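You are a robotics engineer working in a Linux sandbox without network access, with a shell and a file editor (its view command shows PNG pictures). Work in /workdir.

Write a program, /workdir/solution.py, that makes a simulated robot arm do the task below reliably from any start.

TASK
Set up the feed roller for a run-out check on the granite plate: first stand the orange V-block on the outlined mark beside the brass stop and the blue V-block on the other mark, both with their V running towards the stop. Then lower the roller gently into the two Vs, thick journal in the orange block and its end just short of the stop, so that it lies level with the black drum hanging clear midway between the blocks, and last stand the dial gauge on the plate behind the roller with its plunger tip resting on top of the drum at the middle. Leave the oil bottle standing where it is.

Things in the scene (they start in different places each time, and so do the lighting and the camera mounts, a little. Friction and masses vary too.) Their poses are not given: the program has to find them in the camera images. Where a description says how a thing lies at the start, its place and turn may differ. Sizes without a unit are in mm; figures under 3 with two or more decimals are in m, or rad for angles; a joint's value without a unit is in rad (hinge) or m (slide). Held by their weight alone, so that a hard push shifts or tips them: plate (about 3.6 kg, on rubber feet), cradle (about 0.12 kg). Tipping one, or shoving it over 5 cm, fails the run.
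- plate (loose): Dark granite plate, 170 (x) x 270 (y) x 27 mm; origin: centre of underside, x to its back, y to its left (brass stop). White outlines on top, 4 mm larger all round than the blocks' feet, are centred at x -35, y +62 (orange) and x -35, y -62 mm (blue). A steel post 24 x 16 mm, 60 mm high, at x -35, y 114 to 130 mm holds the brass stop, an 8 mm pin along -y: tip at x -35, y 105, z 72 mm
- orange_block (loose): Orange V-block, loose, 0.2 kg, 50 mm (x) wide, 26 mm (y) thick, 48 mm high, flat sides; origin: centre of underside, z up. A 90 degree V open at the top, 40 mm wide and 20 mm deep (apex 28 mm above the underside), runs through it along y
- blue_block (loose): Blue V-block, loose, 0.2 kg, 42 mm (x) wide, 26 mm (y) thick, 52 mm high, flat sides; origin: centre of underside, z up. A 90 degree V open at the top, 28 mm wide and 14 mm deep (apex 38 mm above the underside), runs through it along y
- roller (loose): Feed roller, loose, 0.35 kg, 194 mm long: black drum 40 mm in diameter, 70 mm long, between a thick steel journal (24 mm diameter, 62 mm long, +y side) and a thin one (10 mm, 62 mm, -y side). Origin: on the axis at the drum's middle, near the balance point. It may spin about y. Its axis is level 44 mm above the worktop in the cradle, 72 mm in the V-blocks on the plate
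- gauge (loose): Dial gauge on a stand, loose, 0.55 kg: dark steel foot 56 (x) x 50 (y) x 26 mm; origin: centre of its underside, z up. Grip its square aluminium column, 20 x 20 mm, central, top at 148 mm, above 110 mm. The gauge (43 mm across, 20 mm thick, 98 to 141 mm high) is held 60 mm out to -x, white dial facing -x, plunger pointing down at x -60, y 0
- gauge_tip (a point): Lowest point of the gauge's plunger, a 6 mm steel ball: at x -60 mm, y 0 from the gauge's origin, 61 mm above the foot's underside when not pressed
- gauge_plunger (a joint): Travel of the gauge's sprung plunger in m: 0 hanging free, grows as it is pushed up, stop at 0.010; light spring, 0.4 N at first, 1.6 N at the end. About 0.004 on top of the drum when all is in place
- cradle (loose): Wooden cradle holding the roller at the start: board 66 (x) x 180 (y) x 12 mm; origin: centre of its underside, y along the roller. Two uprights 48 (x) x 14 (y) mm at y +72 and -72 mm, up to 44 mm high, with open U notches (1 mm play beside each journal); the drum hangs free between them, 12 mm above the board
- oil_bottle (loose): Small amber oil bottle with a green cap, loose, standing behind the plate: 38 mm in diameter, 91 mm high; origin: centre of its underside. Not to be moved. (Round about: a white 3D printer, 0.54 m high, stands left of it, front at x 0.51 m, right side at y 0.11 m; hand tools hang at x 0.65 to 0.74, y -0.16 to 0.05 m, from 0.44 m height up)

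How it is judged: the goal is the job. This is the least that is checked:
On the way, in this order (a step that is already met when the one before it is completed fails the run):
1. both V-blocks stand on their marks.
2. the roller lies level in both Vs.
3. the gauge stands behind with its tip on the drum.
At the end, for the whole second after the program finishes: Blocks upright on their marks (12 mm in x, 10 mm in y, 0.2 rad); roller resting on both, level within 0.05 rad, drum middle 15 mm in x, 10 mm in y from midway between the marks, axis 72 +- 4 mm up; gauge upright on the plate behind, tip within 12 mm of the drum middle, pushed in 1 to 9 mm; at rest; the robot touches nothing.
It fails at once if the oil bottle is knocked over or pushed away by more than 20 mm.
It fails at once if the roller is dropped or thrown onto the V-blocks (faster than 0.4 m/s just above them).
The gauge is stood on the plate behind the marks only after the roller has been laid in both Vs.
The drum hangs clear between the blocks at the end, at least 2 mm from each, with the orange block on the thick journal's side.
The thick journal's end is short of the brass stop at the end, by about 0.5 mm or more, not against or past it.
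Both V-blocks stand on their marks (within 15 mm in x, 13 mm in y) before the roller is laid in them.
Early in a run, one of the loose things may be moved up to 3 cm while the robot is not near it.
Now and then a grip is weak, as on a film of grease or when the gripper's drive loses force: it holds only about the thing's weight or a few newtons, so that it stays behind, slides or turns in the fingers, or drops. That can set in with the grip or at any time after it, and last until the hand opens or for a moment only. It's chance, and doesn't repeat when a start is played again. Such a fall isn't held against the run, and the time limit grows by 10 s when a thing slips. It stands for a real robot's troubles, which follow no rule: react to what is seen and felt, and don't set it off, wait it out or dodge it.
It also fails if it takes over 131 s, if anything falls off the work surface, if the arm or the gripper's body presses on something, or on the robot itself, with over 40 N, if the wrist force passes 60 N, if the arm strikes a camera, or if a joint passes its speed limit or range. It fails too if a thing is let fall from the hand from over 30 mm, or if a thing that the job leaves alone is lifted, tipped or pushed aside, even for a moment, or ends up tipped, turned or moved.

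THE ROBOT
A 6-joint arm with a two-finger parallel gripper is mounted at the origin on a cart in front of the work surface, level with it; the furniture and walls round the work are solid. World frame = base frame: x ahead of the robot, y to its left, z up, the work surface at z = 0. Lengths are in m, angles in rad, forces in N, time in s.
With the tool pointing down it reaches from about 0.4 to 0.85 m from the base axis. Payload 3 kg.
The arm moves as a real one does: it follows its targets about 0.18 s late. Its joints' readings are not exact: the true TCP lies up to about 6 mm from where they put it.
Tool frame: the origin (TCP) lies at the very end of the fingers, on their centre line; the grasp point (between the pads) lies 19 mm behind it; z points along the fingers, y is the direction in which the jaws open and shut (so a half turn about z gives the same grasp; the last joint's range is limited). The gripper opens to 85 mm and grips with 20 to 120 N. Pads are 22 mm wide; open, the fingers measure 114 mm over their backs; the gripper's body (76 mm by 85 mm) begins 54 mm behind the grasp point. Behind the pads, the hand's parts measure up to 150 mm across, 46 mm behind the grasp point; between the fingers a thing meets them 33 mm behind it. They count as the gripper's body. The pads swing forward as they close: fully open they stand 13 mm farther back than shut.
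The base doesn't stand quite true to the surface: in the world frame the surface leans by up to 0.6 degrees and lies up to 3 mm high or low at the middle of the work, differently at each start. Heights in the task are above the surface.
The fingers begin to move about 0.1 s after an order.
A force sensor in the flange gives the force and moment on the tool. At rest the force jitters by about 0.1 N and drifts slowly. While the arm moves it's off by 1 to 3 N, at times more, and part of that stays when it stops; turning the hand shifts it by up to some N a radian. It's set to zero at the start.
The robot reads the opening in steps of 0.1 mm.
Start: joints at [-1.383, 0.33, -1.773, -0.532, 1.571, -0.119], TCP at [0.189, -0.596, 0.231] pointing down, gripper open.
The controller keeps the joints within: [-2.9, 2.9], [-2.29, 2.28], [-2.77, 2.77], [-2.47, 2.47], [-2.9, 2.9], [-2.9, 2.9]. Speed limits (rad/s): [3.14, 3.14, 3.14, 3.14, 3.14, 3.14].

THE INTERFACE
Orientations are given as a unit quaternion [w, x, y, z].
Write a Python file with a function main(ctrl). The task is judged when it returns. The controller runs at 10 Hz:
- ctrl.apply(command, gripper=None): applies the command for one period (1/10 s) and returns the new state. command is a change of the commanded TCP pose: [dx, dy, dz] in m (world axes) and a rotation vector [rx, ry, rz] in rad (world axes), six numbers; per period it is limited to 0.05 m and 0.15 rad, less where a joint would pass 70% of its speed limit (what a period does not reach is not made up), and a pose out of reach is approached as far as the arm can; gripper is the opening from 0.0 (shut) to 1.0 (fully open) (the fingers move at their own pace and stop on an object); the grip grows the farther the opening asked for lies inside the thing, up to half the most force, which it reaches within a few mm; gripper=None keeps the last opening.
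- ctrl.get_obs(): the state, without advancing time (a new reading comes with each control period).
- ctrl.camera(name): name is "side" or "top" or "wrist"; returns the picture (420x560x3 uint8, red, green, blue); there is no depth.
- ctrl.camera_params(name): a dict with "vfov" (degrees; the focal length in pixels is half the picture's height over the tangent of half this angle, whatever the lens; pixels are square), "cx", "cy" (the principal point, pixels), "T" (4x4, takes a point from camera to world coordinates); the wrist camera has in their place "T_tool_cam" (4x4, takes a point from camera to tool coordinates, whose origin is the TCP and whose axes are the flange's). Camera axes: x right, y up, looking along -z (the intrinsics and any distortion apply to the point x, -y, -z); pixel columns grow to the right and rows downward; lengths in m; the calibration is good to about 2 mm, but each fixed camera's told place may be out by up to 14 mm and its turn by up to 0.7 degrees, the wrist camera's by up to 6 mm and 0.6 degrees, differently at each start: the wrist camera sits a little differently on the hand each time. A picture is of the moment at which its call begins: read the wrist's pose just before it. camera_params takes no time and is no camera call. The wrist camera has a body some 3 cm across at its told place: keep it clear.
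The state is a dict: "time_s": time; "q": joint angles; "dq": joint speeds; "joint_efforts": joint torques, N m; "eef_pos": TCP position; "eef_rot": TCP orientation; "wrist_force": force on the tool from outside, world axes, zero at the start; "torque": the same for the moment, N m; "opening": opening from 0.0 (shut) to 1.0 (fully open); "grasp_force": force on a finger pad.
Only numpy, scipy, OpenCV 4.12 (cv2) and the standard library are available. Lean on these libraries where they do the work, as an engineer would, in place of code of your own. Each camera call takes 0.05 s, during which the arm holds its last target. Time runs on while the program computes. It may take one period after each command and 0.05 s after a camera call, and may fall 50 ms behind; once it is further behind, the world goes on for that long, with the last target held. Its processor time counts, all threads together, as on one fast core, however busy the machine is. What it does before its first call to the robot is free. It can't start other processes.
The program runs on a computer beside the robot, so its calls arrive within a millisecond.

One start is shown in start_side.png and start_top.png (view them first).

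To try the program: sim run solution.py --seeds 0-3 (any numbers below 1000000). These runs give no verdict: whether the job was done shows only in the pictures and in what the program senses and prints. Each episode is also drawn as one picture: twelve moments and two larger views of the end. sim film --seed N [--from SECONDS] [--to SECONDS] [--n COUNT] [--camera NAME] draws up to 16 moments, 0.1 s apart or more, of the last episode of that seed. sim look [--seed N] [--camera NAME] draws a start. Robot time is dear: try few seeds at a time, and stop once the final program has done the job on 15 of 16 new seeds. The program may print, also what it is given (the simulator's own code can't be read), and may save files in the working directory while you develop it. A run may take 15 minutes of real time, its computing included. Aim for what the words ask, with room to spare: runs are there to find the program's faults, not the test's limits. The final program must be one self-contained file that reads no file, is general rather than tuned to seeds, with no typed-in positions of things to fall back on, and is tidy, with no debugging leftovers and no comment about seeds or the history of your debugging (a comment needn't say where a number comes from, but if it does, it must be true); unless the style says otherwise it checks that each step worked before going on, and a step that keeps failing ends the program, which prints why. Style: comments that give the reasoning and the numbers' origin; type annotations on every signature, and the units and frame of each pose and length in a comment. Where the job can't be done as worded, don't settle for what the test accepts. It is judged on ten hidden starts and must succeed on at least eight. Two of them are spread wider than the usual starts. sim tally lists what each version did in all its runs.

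View /workdir/start_side.png

View /workdir/start_top.png

```bash
cd /workdir; ls -la; sim --help; sim run --help; sim look --help; sim film --help; nproc; python3 -V
```

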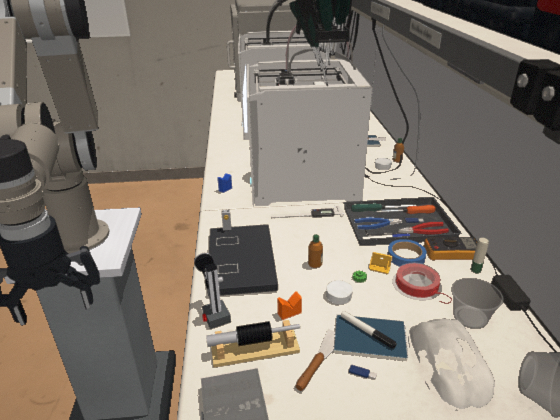

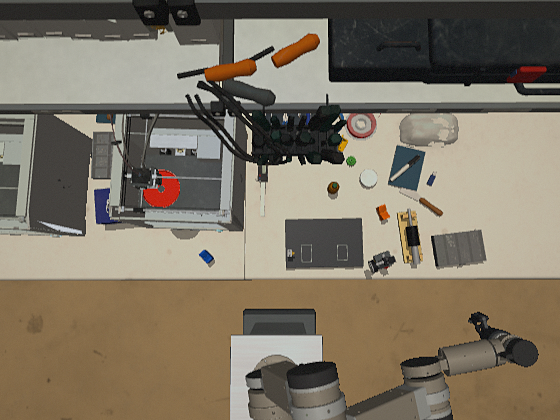

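```text
total 724
drwxr-xr-x  3 agent agent   4096 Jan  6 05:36 .
drwxr-xr-x 23 root  root    4096 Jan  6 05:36 ..
drwxr-xr-x  2 agent agent   4096 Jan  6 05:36 pics
-rw-r--r--  1 agent agent 367144 Jan  1  1970 start_side.png
-rw-r--r--  1 agent agent 357421 Jan  1  1970 start_top.png
usage: sim [-h] {run,look,film,tally} ...

positional arguments:
  {run,look,film,tally}

options:
  -h, --help            show this help message and exit
usage: sim run [-h] [--seeds SEEDS] [--film] program

positional arguments:
  program

options:
  -h, --help     show this help message and exit
  --seeds SEEDS
  --film
usage: sim look [-h] [--seed SEED] [--camera CAMERA]

options:
  -h, --help       show this help message and exit
  --seed SEED
  --camera CAMERA
usage: sim film [-h] [--seed SEED] [--from START] [--to STOP] [--n N]
                [--camera CAMERA]

options:
  -h, --help       show this help message and exit
  --seed SEED
  --from START
  --to STOP
  --n N
  --camera CAMERA
4
Python 3.13.15
```

```bash
cd /workdir; ls pics; for s in 0 1 2; do sim look --seed $s; done; sim look --seed 0 --camera wrist; ls pics; sim tally; python3 -c "import cv2,scipy,numpy;print(cv2.__version__,scipy.__version__,numpy.__version__)"; pip list 2>/dev/null
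```

```text
picture: /workdir/pics/look_1.png
picture: /workdir/pics/look_2.png
picture: /workdir/pics/look_3.png
picture: /workdir/pics/look_4.png
look_1.png
look_2.png
look_3.png
look_4.png
no runs yet
4.12.0 1.16.1 2.3.5
```

View /workdir/pics/look_1.png

View /workdir/pics/look_2.png

View /workdir/pics/look_4.png

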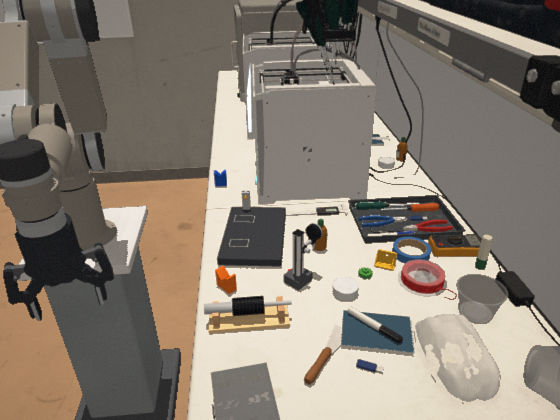

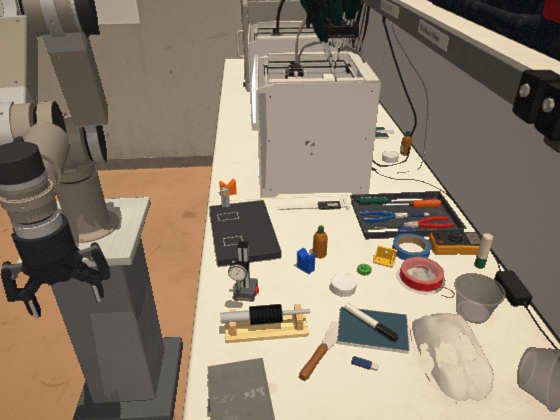

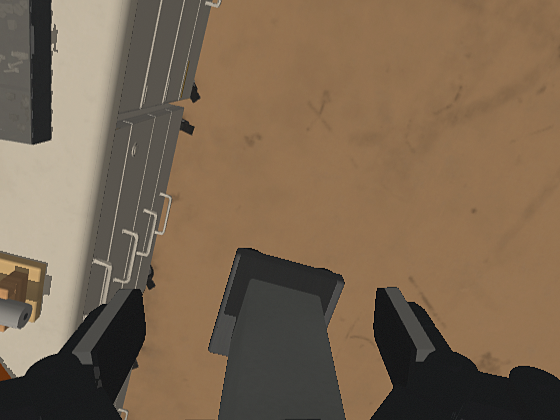

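```bash
cd /workdir; mkdir -p dev/looks; for s in $(seq 0 23); do for c in top side; do p=$(sim look --seed $s --camera $c | awk '{print $2}'); mv $p dev/looks/${c}_$s.png; done; done
python3 - <<E
import cv2,numpy as np
for k in (0,1):
  ims=[cv2.resize(cv2.imread(f'dev/looks/top_{s}.png')[150:300,160:470],None,fx=2,fy=2,interpolation=cv2.INTER_CUBIC) for s in range(12*k,12*k+12)]
  cv2.imwrite(f'dev/m{k}.png',np.vstack([np.hstack(ims[i:i+3]) for i in range(0,12,3)]))
E
cat > dev/p0.py <<E
import numpy as np
def main(ctrl):
    np.set_printoptions(precision=4,suppress=True)
    print(ctrl.get_obs())
    for n in ("side","top","wrist"): print(n,ctrl.camera_params(n))
E
sim run dev/p0.py --seeds 0
```

View /workdir/dev/m0.png

View /workdir/dev/m1.png

```text
seed 0: ran (1.3 s)
  peaks (forces smoothed over 0.04 s; joint_speed as a share of its limit): {'wrist_N': 0.02, 'joint_speed': 0.0}
  printed:
    {'time_s': 0.0, 'q': array([-1.383 ,  0.3304, -1.7733, -0.5317,  1.5708, -0.119 ]), 'dq': array([ 0.0007, -0.0005, -0.0014, -0.0014, -0.0014, -0.0002]), 'joint_efforts': array([ -0.0704, -37.3885,  23.0034,  -5.6358,   0.0002,   0.0015]), 'eef_pos': array([ 0.1887, -0.5956,  0.2307]), 'eef_rot': array([-0.0004,  0.8069, -0.5907, -0.0004]), 'wrist_force': array([0., 0., 0.]), 'torque': array([-0.    , -0.0004,  0.0002]), 'grasp_force': 0.0, 'opening': 1.0003747072599531}
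    side {'vfov': 49.187684590740126, 'cx': 278.5742472506393, 'cy': 212.44255315837023, 'T': array([[ 0.9957,  0.0682, -0.0633,  0.4764],
           [-0.0892,  0.504 , -0.8591, -1.1742],
           [-0.0267,  0.861 ,  0.5079,  0.7337],
           [ 0.    ,  0.    ,  0.    ,  1.    ]])}
    top {'vfov': 49.07783576476471, 'cx': 284.48182713305016, 'cy': 210.04928541430368, 'T': array([[-0.003 ,  0.9941, -0.1088,  0.4127],
           [-1.    , -0.0035, -0.0042, -0.0336],
           [-0.0046,  0.1088,  0.9941,  1.6384],
           [ 0.    ,  0.    ,  0.    ,  1.    ]])}
    wrist {'vfov': 56.16436576940054, 'cx': 276.4695429852618, 'cy': 205.2207272277057, 'T_tool_cam': array([[-0.001 ,  0.953 ,  0.303 ,  0.0794],
           [ 1.    ,  0.0012, -0.0005,  0.0087],
           [-0.0008,  0.303 , -0.953 , -0.1423],
           [ 0.    ,  0.    ,  0.    ,  1.    ]])}
1 run
```

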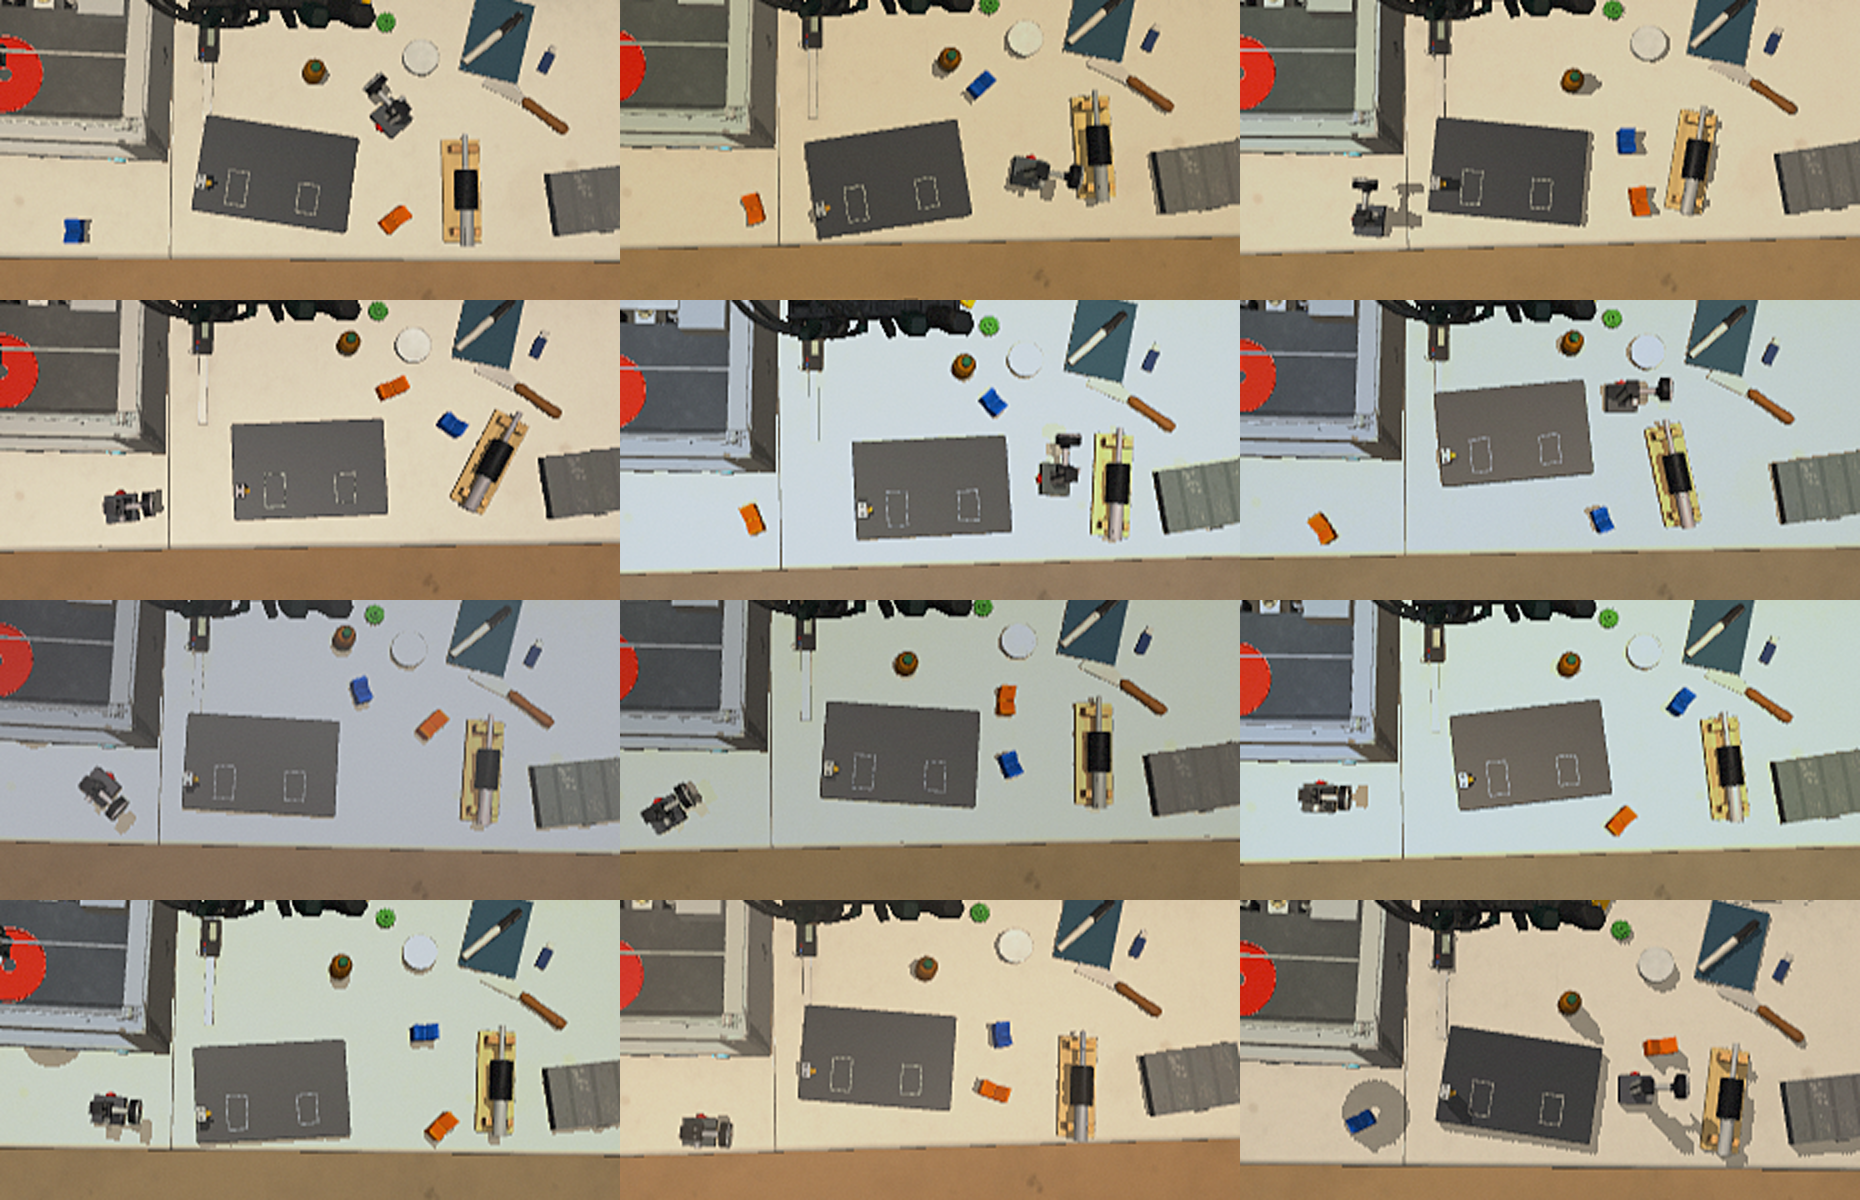

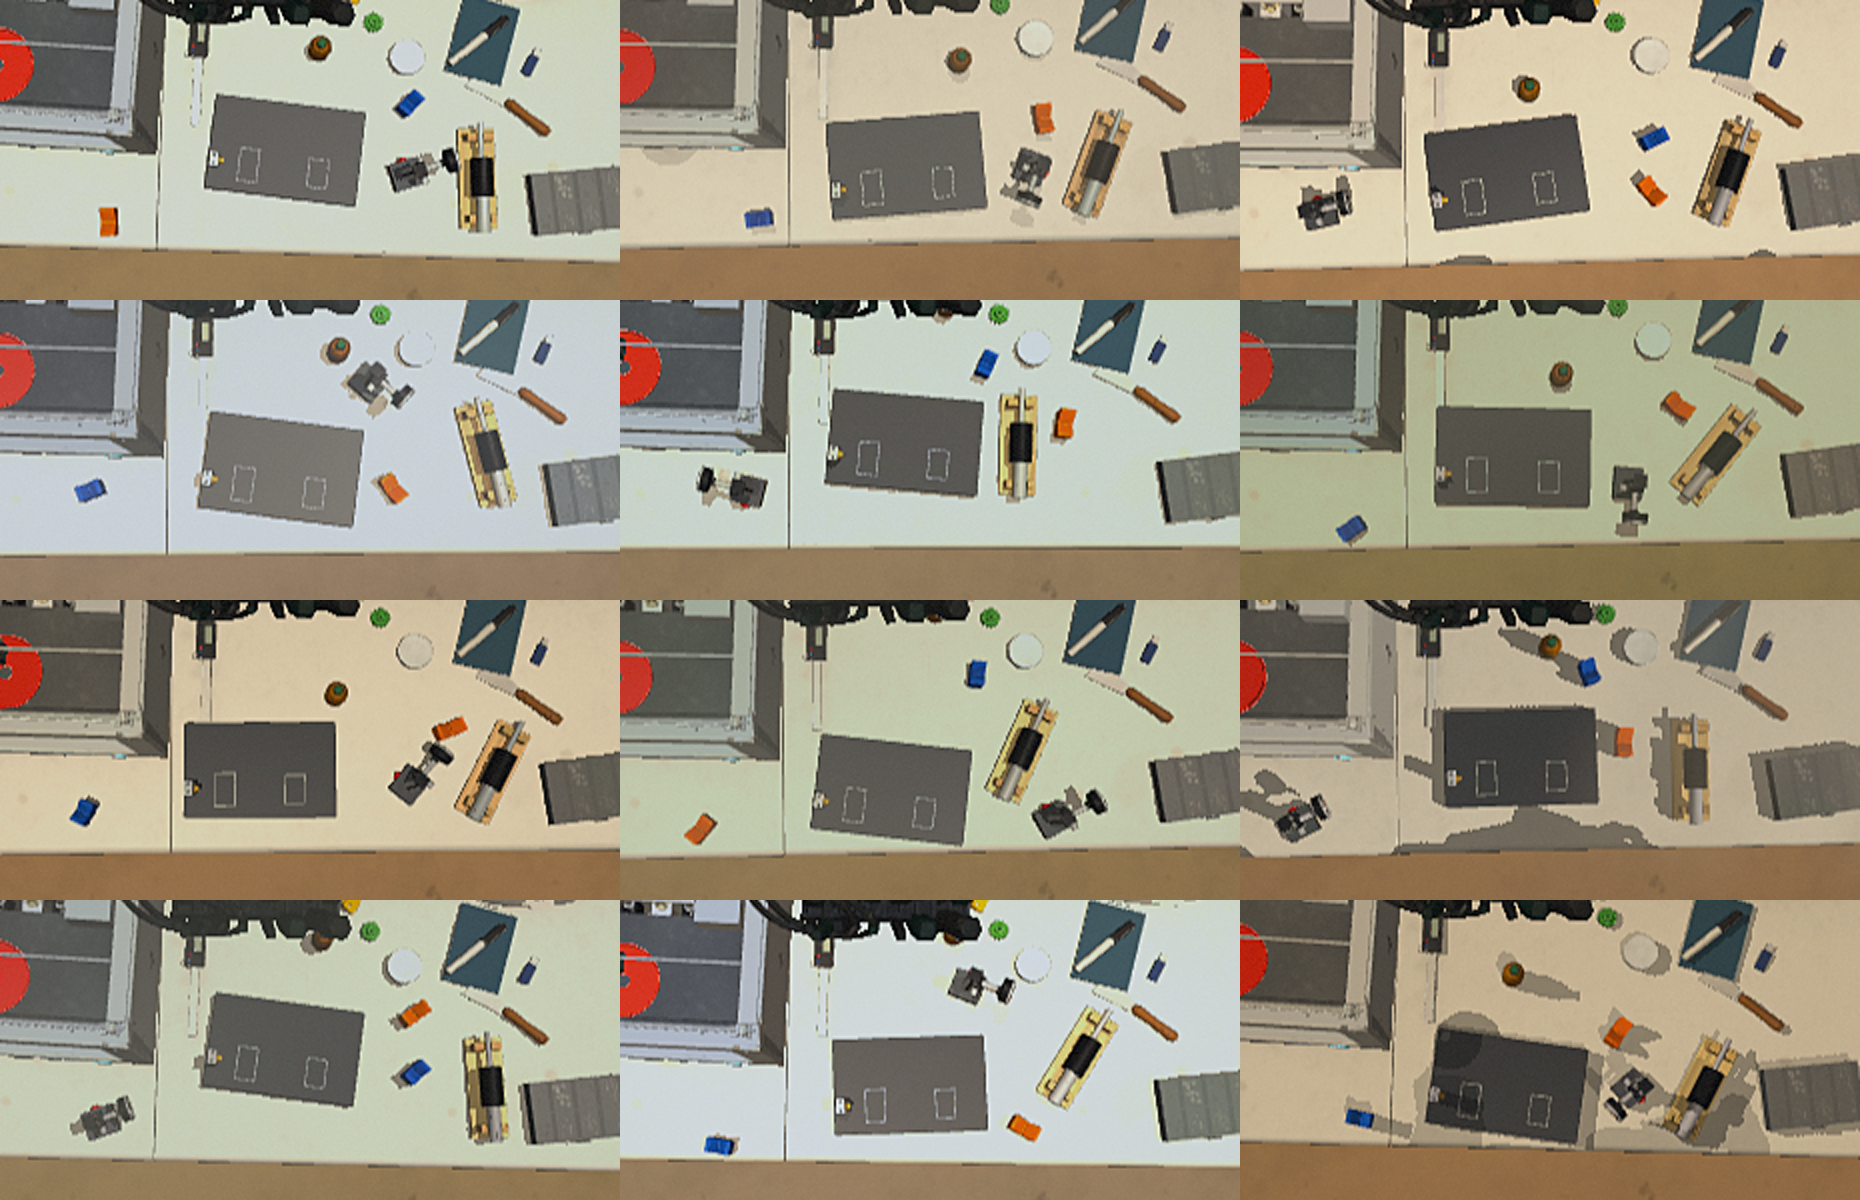

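```bash
cd /workdir; mkdir -p dev/data; cat > dev/p1.py <<'E'
import numpy as np, pickle, os, time
from scipy.spatial.transform import Rotation as Ro
def rot(o): q=o['eef_rot']; return Ro.from_quat([q[1],q[2],q[3],q[0]])
def down(yaw,tilt=0,roll=0): return Ro.from_euler('z',yaw)*Ro.from_euler('x',np.pi)*Ro.from_euler('y',tilt)*Ro.from_euler('x',roll)
def main(ctrl):
    log=[];shots=[]
    def step(c,g=None):
        o=ctrl.apply(c,g); log.append((np.array(c),g,o)); return o
    def move(p,R,g=None):
        o=ctrl.get_obs(); d=np.array(p)-o['eef_pos']; r=(R*rot(o).inv()).as_rotvec()
        n=int(max(np.linalg.norm(d)/0.02,np.linalg.norm(r)/0.075,4))+1
        s=np.linspace(0,1,n+1); s=s*s*(3-2*s)
        for k in np.diff(s): step(np.r_[d*k,r*k],g)
        for k in range(5): step(np.zeros(6),g)
    def shot(n='wrist'):
        o=ctrl.get_obs(); shots.append((n,o,ctrl.camera(n),ctrl.camera_params(n)))
    shot('top');shot('side');shot()
    move([0.42,-0.42,0.23],down(-0.5)); shot()
    move([0.52,-0.36,0.20],down(0)); shot()
    move([0.50,-0.32,0.19],down(-1.57),0.0); shot()
    move([0.48,-0.16,0.19],down(-1.57),1.0); shot()
    move([0.48,-0.16,0.19],down(0)); shot()
    move([0.48,-0.16,0.19],down(1.57),0.6); shot()
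    move([0.36,0.17,0.19],down(1.57),0.3); shot();shot('side')
    move([0.40,-0.1,0.2],down(0.3,0.4,0.2),1.0); shot()
    pickle.dump((log,shots),open(f'/workdir/dev/data/a{len(os.listdir("/workdir/dev/data"))}_{os.getpid()}.pkl','wb'))
E
sim run dev/p1.py --seeds 1-3; ls dev/data
```

```text
seed 1: ran (18.9 s)
  peaks (forces smoothed over 0.04 s; joint_speed as a share of its limit): {'wrist_N': 0.96, 'joint_speed': 0.36}
seed 2: ran (18.9 s)
  peaks (forces smoothed over 0.04 s; joint_speed as a share of its limit): {'wrist_N': 0.94, 'joint_speed': 0.36}
seed 3: ran (18.9 s)
  peaks (forces smoothed over 0.04 s; joint_speed as a share of its limit): {'wrist_N': 0.97, 'joint_speed': 0.36}
seed 1 drawn, picture: /workdir/pics/film_4_1.png
seed 2 drawn, picture: /workdir/pics/film_4_2.png
seed 3 drawn, picture: /workdir/pics/film_4_3.png
3 run
a0_1544.pkl
a1_1543.pkl
a2_1546.pkl
```

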